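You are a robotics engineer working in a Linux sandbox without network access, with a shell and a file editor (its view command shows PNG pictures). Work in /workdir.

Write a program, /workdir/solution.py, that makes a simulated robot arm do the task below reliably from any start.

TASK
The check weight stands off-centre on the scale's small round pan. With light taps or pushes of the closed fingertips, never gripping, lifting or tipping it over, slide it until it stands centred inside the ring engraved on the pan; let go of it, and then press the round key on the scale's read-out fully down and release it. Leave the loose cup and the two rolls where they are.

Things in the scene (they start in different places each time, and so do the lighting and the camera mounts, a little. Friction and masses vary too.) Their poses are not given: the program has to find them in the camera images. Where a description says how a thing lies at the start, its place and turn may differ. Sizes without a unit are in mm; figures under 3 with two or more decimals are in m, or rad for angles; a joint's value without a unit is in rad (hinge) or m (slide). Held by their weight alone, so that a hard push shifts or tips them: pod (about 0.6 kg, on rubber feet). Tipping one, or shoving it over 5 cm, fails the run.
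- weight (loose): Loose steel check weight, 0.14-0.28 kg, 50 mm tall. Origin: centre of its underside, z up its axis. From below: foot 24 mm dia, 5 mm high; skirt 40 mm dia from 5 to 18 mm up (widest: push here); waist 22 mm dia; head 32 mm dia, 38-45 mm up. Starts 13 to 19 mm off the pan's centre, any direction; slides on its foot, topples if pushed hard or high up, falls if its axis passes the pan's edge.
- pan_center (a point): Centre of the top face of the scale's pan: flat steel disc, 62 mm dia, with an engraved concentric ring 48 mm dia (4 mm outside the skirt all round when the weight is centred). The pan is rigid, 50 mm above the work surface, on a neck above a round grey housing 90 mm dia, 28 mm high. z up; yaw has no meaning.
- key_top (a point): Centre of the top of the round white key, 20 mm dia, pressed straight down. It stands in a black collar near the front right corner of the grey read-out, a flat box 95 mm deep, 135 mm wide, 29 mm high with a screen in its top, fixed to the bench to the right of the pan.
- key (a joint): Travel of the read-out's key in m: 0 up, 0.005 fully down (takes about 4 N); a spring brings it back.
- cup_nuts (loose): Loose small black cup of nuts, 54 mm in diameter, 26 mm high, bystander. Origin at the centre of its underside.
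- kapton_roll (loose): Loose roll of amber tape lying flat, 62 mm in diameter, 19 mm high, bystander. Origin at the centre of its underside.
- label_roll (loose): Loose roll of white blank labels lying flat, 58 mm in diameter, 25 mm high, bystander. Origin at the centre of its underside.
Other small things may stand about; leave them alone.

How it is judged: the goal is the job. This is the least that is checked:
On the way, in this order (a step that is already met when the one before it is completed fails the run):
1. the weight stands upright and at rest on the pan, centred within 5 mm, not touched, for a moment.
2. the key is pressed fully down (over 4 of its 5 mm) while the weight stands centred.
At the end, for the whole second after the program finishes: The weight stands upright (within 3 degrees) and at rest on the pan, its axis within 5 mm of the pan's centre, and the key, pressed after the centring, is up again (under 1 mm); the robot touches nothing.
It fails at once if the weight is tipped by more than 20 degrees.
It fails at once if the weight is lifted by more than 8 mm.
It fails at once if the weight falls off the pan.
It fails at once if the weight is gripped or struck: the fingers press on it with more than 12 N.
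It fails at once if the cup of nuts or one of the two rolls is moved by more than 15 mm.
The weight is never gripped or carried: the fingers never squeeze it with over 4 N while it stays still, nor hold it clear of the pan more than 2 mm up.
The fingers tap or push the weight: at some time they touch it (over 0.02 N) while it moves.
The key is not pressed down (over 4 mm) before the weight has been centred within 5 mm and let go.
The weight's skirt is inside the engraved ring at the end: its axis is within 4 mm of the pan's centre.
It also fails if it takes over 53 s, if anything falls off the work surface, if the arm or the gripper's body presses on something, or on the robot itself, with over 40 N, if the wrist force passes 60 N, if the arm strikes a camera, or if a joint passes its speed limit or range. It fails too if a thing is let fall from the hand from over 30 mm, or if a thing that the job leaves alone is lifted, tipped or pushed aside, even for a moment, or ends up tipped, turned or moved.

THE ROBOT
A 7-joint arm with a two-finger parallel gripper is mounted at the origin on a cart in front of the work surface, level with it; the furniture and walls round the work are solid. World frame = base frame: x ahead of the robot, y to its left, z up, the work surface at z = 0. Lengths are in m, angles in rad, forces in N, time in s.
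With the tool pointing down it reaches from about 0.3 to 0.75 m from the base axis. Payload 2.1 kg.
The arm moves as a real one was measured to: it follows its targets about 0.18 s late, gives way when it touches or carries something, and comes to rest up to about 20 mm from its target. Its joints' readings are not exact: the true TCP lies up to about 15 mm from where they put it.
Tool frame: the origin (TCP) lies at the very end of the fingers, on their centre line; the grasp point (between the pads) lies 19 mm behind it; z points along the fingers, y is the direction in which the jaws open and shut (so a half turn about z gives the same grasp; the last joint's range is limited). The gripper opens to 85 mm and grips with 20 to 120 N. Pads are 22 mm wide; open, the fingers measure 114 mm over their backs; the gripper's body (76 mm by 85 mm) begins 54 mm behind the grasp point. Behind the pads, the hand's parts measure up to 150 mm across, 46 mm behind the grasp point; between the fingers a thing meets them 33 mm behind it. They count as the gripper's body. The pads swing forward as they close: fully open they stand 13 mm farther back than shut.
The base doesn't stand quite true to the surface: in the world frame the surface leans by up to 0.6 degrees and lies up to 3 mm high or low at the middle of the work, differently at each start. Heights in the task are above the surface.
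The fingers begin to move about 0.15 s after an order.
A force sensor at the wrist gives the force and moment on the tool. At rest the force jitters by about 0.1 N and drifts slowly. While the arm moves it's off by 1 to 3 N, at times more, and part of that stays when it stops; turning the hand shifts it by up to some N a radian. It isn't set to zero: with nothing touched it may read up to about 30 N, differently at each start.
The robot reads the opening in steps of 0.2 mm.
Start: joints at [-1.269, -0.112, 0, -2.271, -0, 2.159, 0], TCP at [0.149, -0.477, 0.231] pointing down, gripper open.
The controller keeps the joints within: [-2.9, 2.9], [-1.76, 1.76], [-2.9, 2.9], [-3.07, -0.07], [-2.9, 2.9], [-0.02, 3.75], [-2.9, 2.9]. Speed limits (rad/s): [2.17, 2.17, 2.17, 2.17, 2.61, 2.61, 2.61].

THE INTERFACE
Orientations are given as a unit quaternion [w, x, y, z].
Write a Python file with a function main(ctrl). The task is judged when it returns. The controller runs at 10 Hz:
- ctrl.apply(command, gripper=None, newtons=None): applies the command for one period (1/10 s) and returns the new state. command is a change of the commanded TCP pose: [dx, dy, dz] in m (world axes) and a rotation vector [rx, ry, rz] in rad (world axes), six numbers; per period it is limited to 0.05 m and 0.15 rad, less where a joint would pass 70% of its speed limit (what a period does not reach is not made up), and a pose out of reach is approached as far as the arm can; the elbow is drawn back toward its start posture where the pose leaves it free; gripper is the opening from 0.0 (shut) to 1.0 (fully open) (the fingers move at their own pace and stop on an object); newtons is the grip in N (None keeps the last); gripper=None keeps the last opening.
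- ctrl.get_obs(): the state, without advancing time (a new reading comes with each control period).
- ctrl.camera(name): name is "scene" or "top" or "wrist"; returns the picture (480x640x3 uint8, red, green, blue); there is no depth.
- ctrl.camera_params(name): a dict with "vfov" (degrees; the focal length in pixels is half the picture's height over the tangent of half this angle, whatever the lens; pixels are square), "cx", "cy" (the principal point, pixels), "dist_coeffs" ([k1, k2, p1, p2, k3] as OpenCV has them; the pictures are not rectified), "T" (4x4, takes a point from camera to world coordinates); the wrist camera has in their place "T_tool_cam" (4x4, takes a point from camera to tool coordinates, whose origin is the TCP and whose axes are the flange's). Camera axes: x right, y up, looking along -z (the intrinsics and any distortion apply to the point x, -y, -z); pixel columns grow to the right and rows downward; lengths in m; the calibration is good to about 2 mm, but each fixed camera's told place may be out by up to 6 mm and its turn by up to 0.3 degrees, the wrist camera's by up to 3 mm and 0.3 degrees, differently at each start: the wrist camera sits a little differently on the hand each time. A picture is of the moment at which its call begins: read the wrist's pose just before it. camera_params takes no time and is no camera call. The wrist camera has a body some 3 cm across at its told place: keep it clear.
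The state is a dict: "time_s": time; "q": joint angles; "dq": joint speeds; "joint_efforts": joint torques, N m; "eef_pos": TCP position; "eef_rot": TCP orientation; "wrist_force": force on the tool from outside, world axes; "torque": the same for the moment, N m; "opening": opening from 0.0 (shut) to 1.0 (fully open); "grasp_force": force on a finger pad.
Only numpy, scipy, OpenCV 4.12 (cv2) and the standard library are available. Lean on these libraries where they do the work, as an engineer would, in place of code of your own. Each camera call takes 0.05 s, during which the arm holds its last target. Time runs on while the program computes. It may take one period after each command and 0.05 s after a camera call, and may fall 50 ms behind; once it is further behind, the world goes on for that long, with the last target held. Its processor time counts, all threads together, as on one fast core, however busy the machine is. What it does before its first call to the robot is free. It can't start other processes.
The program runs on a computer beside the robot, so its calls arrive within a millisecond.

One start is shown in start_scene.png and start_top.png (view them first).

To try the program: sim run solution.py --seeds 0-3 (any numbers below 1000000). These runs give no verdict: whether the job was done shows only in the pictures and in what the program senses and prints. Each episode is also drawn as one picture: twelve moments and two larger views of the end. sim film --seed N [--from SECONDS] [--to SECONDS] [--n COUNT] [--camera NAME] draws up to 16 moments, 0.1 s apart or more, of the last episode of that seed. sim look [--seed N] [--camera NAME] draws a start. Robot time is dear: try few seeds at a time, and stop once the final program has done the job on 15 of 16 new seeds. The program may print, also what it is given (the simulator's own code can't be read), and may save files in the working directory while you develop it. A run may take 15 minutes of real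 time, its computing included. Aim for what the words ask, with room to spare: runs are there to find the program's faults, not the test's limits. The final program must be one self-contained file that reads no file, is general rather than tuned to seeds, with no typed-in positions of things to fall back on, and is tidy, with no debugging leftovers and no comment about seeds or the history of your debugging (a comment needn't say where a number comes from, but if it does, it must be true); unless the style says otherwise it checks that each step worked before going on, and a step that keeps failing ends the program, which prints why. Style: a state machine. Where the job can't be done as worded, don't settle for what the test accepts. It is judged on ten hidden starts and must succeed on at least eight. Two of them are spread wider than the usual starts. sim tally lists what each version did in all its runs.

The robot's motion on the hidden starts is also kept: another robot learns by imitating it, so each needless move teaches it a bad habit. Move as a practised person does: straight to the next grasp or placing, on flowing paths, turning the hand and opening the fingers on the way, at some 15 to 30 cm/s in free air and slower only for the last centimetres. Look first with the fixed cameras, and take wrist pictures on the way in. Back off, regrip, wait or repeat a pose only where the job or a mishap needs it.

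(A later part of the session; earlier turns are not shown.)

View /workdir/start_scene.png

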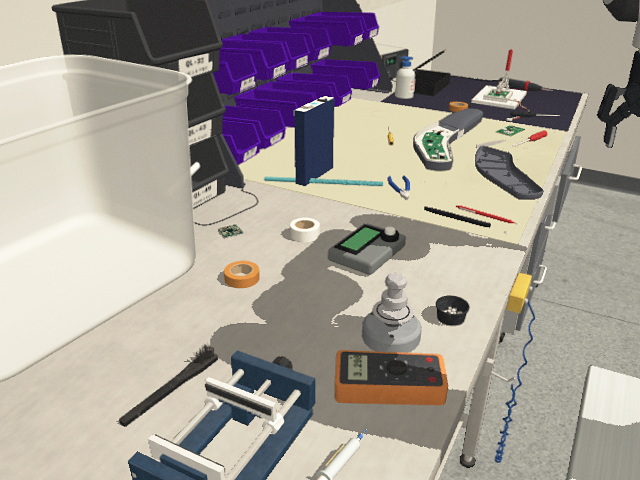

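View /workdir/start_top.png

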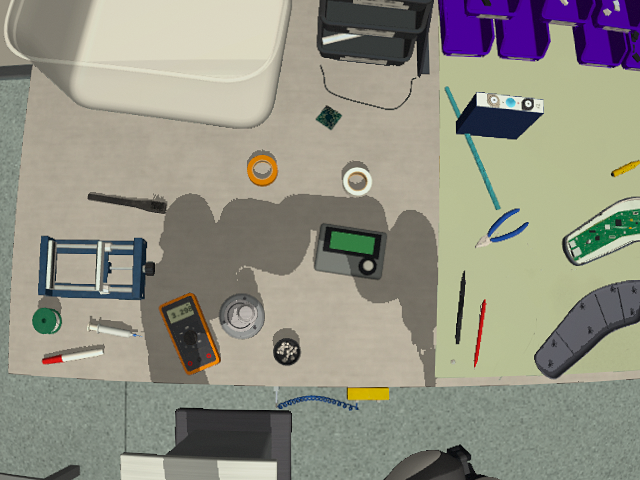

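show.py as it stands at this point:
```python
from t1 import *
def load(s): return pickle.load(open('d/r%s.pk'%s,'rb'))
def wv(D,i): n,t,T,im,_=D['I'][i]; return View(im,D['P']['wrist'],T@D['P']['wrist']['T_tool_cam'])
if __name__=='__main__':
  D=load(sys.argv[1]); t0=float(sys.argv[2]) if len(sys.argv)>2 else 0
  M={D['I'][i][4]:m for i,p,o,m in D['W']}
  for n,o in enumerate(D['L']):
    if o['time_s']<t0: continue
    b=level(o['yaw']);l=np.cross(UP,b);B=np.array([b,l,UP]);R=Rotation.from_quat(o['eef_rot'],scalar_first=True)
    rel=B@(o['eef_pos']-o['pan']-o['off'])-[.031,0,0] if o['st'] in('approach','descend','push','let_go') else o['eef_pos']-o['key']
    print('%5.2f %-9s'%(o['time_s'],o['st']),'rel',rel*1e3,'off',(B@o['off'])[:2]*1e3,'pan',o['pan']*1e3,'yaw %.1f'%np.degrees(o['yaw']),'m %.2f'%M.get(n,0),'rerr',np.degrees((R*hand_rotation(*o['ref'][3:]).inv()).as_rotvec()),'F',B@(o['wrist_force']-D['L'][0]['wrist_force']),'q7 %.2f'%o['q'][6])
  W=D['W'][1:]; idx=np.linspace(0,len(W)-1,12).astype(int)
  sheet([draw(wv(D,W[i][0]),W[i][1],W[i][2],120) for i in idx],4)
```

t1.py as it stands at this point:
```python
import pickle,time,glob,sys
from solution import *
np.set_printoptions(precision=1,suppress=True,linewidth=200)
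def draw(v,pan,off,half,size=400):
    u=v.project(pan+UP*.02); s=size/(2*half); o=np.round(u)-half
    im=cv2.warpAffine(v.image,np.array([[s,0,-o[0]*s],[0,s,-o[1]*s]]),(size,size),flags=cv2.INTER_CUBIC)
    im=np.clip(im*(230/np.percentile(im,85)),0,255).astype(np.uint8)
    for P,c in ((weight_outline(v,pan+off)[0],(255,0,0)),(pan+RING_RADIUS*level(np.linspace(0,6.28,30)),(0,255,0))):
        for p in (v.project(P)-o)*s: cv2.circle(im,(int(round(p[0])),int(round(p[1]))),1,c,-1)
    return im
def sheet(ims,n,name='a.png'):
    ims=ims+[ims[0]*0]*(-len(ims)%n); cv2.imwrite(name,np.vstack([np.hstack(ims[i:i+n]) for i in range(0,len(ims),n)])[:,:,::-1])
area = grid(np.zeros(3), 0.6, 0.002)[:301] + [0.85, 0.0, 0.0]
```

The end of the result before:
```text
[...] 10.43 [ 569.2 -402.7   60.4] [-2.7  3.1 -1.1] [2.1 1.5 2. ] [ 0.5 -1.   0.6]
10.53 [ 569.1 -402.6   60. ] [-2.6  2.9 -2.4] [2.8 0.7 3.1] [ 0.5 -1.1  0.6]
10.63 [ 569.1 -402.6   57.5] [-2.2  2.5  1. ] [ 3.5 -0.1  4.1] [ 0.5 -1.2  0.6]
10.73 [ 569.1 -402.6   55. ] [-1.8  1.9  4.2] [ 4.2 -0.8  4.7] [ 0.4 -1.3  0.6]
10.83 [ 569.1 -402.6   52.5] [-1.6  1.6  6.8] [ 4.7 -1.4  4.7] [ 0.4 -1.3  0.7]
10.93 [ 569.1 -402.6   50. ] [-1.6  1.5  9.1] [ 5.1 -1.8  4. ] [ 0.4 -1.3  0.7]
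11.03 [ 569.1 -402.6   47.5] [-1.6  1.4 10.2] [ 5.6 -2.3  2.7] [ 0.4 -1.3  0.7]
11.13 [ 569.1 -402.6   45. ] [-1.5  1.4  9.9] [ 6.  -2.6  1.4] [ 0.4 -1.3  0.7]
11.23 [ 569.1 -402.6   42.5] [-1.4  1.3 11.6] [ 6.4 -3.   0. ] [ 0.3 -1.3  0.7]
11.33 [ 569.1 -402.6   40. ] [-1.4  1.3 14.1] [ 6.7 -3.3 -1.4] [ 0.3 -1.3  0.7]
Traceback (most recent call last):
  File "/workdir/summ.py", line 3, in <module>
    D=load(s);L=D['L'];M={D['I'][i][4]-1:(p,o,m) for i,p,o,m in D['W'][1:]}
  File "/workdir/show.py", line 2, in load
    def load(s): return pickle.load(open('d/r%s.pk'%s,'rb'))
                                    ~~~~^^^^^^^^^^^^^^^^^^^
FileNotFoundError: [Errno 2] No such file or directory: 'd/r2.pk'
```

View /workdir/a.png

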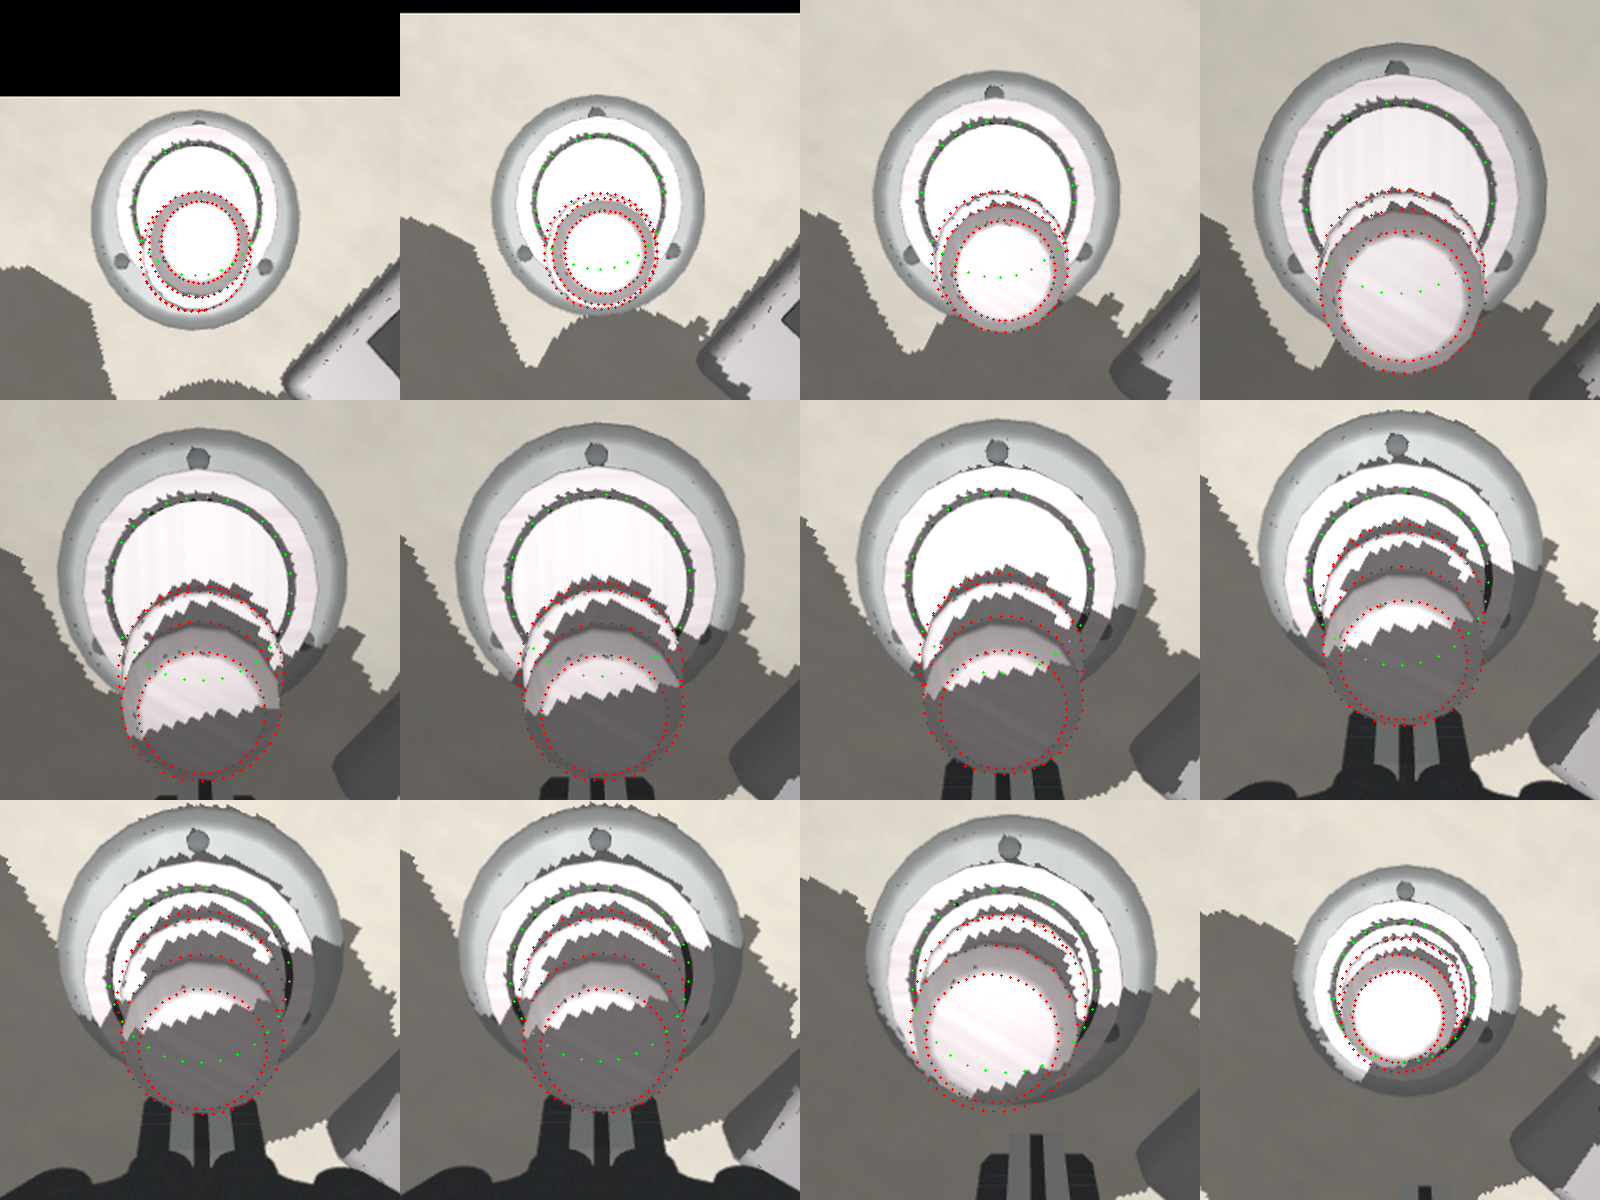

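```bash
cd /workdir; sim film --seed 2 --from 3 --to 5.6 --n 6 --camera scene; sim film --seed 2 --from 3 --to 5.6 --n 6 --camera top; python3 - <<'E'
from show import *
D=load(1)
for o in D['L']:
    if o['st'] in('descend','push'): print('%.2f'%o['time_s'],o['eef_pos']*1e3,o['wrist_force']-D['L'][0]['wrist_force'],o['joint_efforts'])
ims=[]
for i in (1,2):
  F=pickle.load(open('d/f%d.pk'%i,'rb'));ims.append(np.hstack([F['top'],F['scene']]))
cv2.imwrite('a.png',np.vstack(ims)[:,:,::-1])
E
```

View /workdir/pics/film_30_2.png

View /workdir/a.png

```text
picture: /workdir/pics/part_0_2.png
picture: /workdir/pics/part_1_2.png
3.13 [ 704.6 -120.   148.3] [1.3 3.4 0.6] [ -0.6 -50.9   4.3  24.8  -0.3   1.8   0.3]
3.28 [ 722.8 -113.7  142.9] [ 2.   3.7 -0.6] [ -0.1 -52.3   4.5  25.2  -0.2   1.8  -0.1]
3.43 [ 737.8 -115.1  138.3] [2.  2.9 0.3] [  0.5 -53.7   4.5  25.2  -0.1   1.8  -0.7]
3.58 [ 748.6 -118.8  134.8] [ 1.3  2.5 -1. ] [  1.  -55.2   4.7  25.2   0.    1.8  -0.6]
3.73 [ 750.  -123.7  134.1] [-8.1  2.3  0.7] [  2.3 -52.9   4.9  24.9   0.5   2.4  -0.4]
3.88 [ 750.2 -126.7  131. ] [-5.1  0.5  2.7] [  3.4 -49.7   5.1  22.7   0.9   2.8  -0.5]
4.03 [ 751.6 -129.7  121.5] [0.1 2.7 1.8] [  4.3 -47.7   5.4  20.5   1.3   3.   -0.4]
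4.18 [ 754.2 -130.9   99.9] [ 1.1  3.2 -2. ] [  5.2 -50.8   6.3  21.7   1.3   2.5  -0.5]
4.33 [ 757.  -133.    85.4] [ 1.2  2.4 -0.4] [  5.7 -50.3   6.5  20.6   1.3   2.1  -0.5]
4.48 [ 757.5 -130.7   77.8] [2.  1.9 1.3] [  5.8 -52.1   6.2  21.5   1.1   2.4  -0.5]
4.63 [ 753.1 -126.7   70.4] [ 2.   3.2 -0.5] [  6.5 -54.1   6.8  22.6   1.1   2.6  -0.6]
4.78 [ 751.2 -125.2   66.5] [ 1.5  2.8 -0. ] [  7.9 -54.7   7.5  21.7   1.1   2.6  -0.6]
4.93 [ 750.3 -122.7   62.3] [ 1.1  2.7 -0.2] [  7.7 -56.1   7.5  22.3   1.2   2.6  -0.5]
5.08 [ 748.5 -117.3   58.8] [ 0.8  3.2 -0.2] [  6.  -56.8   6.6  23.    1.2   2.7  -0.3]
5.23 [ 745.7 -111.2   58.1] [ 1.5  4.1 -0.5] [  4.  -57.    5.5  23.3   1.3   2.8  -0.1]
5.38 [ 744.2 -106.9   60.4] [ 1.1  2.9 -0.4] [  1.9 -57.1   4.1  23.3   1.4   2.9   0.1]
5.53 [ 744.4 -105.1   64.4] [1.8 3.2 0.4] [  0.1 -56.5   2.7  22.8   1.4   3.    0.4]
5.68 [ 744.2 -106.6   67.6] [ 1.4  3.1 -0.2] [ -0.3 -56.1   2.4  22.7   1.4   2.9   0.5]
5.83 [ 743.  -110.    68.4] [1.4 2.7 0.1] [ -0.  -56.2   2.4  22.8   1.4   2.9   0.5]
5.98 [ 741.3 -112.6   67.4] [ 0.6  2.3 -0. ] [  0.2 -56.5   2.5  22.7   1.4   3.    0.5]
6.13 [ 739.  -112.9   65.9] [ 1.6  3.  -0.2] [  0.5 -56.8   2.4  23.    1.3   3.    0.4]
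6.28 [ 736.1 -111.1   65.8] [ 1.4  2.8 -0.4] [  0.6 -56.6   2.3  23.    1.4   3.    0.4]
6.43 [ 732.6 -108.7   67.5] [ 2.9  3.3 -0.6] [  0.4 -56.    2.2  22.8   1.4   2.9   0.3]
6.58 [ 728.8 -107.6   69.4] [ 1.9  2.8 -0.6] [  0.2 -55.1   2.   22.5   1.4   2.9   0.3]
6.73 [ 724.2 -107.9   69.9] [1.3 2.2 0.2] [  0.1 -54.5   1.8  22.5   1.4   2.8   0.4]
6.88 [ 720.4 -108.7   69.6] [2.  2.9 0.4] [  0.4 -53.9   1.8  22.2   1.4   2.8   0.3]
7.03 [ 718.2 -108.8   69.3] [2.2 2.6 0.5] [  0.6 -53.7   1.9  22.1   1.3   2.8   0.4]
7.18 [ 717.2 -108.1   68.7] [1.4 2.4 0.2] [  0.7 -53.9   1.9  22.1   1.4   2.8   0.5]
```

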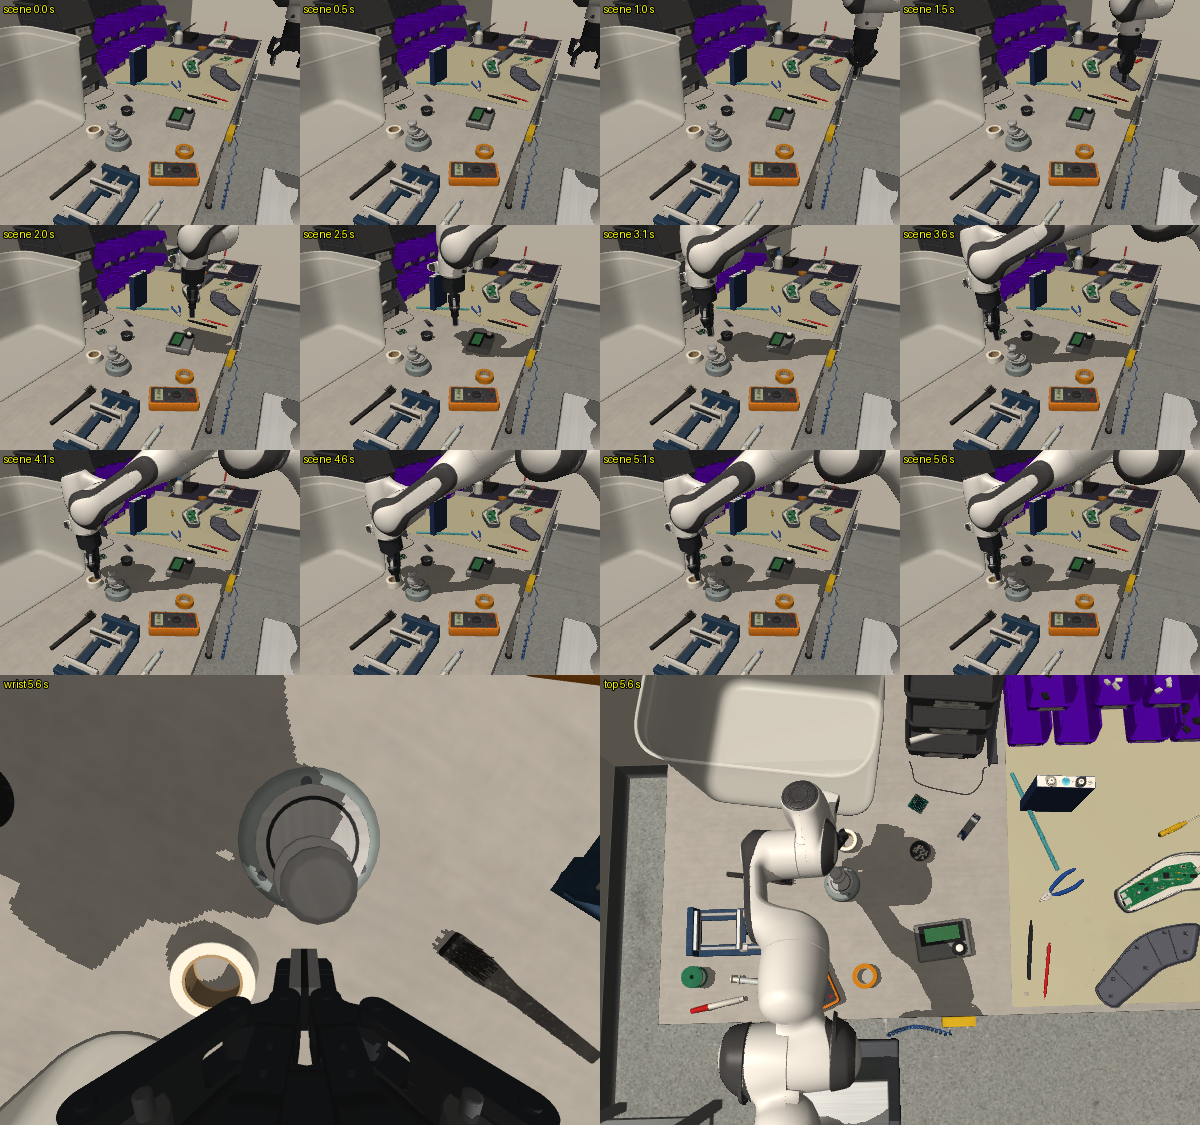

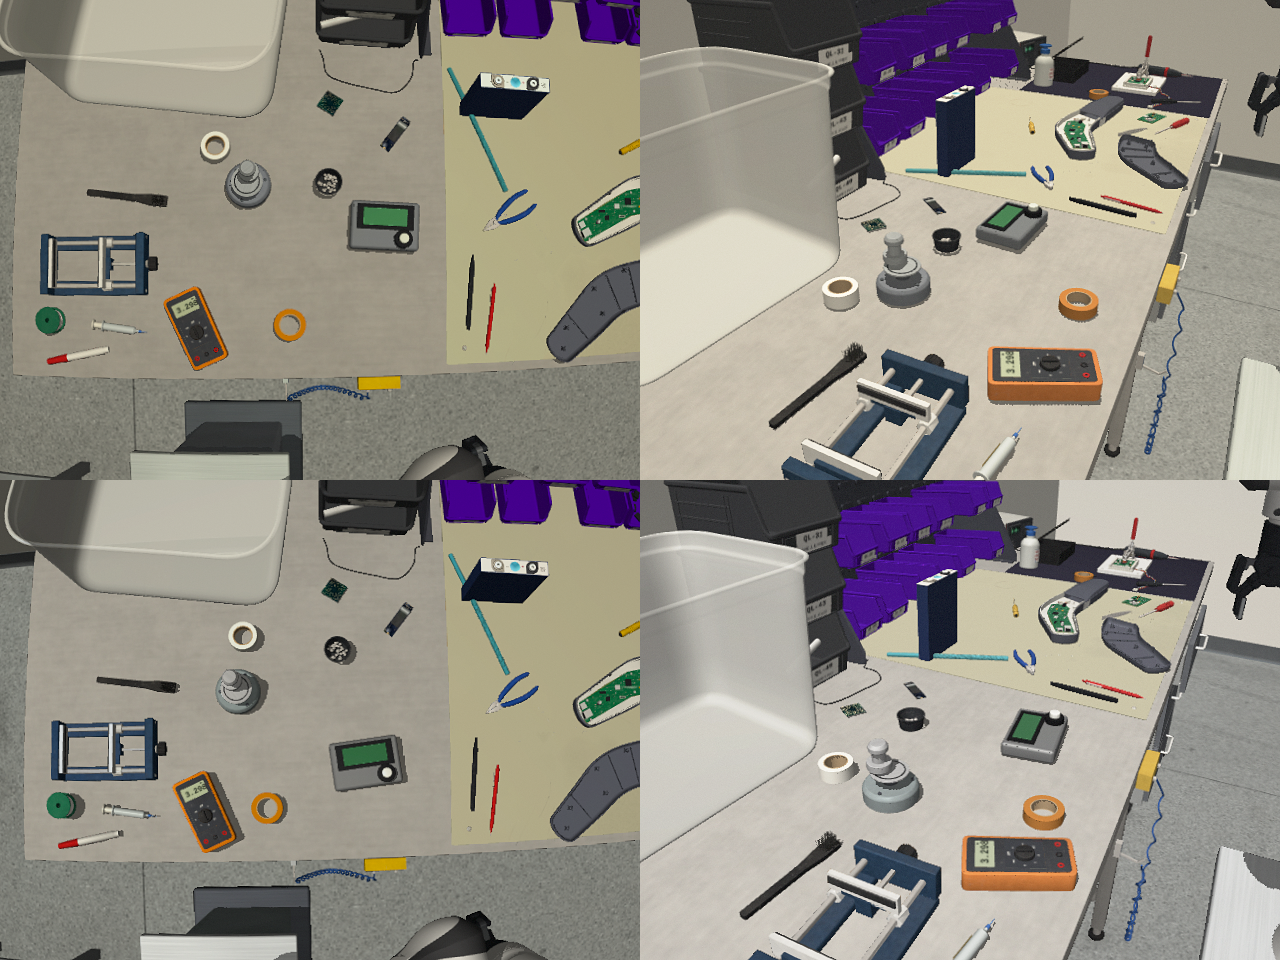

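```bash
cd /workdir; cat > t3.py <<'E'
from t1 import *
def ray(v,uv):
    K=np.array([[v.focal,0,v.centre[0]],[0,v.focal,v.centre[1]],[0,0,1]]);u=cv2.undistortPoints(np.array(uv,float).reshape(-1,1,2),K,v.distortion).reshape(-1,2)
    return v.origin+np.c_[u,np.ones(len(u))]@v.axes.T
def vs(i):
    F=pickle.load(open('d/f%d.pk'%i,'rb'));return View(F['top'],F['top_p'],F['top_p']['T']),View(F['scene'],F['scene_p'],F['scene_p']['T'])
if __name__=='__main__':
  t,s=vs(2)
  for z in (.24,.26,.28,.30,.32):
    print(z,t.at_height(ray(t,[[100,69],[170,75],[240,78]]),z)[:,:2].ravel()*1e3,s.at_height(ray(s,[[2,122],[80,101],[150,82]]),z)[:,:2].ravel()*1e3)
  print(t.at_height(ray(t,[[100,110],[170,118],[240,124]]),0.01)*1e3)
  ims=[]
  for i in range(12):
    t,s=vs(i); ims.append(t.sample(grid(np.array([.8,.05,.28]),.3,.001)[420:180:-1,::-1]).astype(np.uint8))
  sheet(ims,3)
E
python3 t3.py
```

View /workdir/a.png

View /workdir/pics/part_0_2.png

```text
0.24 [876.5 173.9 854.9  41.2 842.  -84.8] [1143.6  -62.8 1095.8 -205.4 1051.3 -357.5]
0.26 [868.  167.1 846.8  36.8 834.1 -87.1] [1089.   -25.2 1043.9 -159.5 1002.1 -302.7]
0.28 [859.5 160.4 838.7  32.3 826.3 -89.3] [1034.3   12.4  992.1 -113.5  952.9 -247.8]
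0.3 [851.1 153.6 830.6  27.9 818.4 -91.6] [ 979.7   49.9  940.3  -67.6  903.6 -193. ]
0.32 [842.6 146.8 822.5  23.4 810.5 -93.8] [ 925.1   87.5  888.5  -21.7  854.4 -138.2]
[[878.  246.   10. ]
 [850.5  89.8  10. ]
 [830.  -58.8  10. ]]
```

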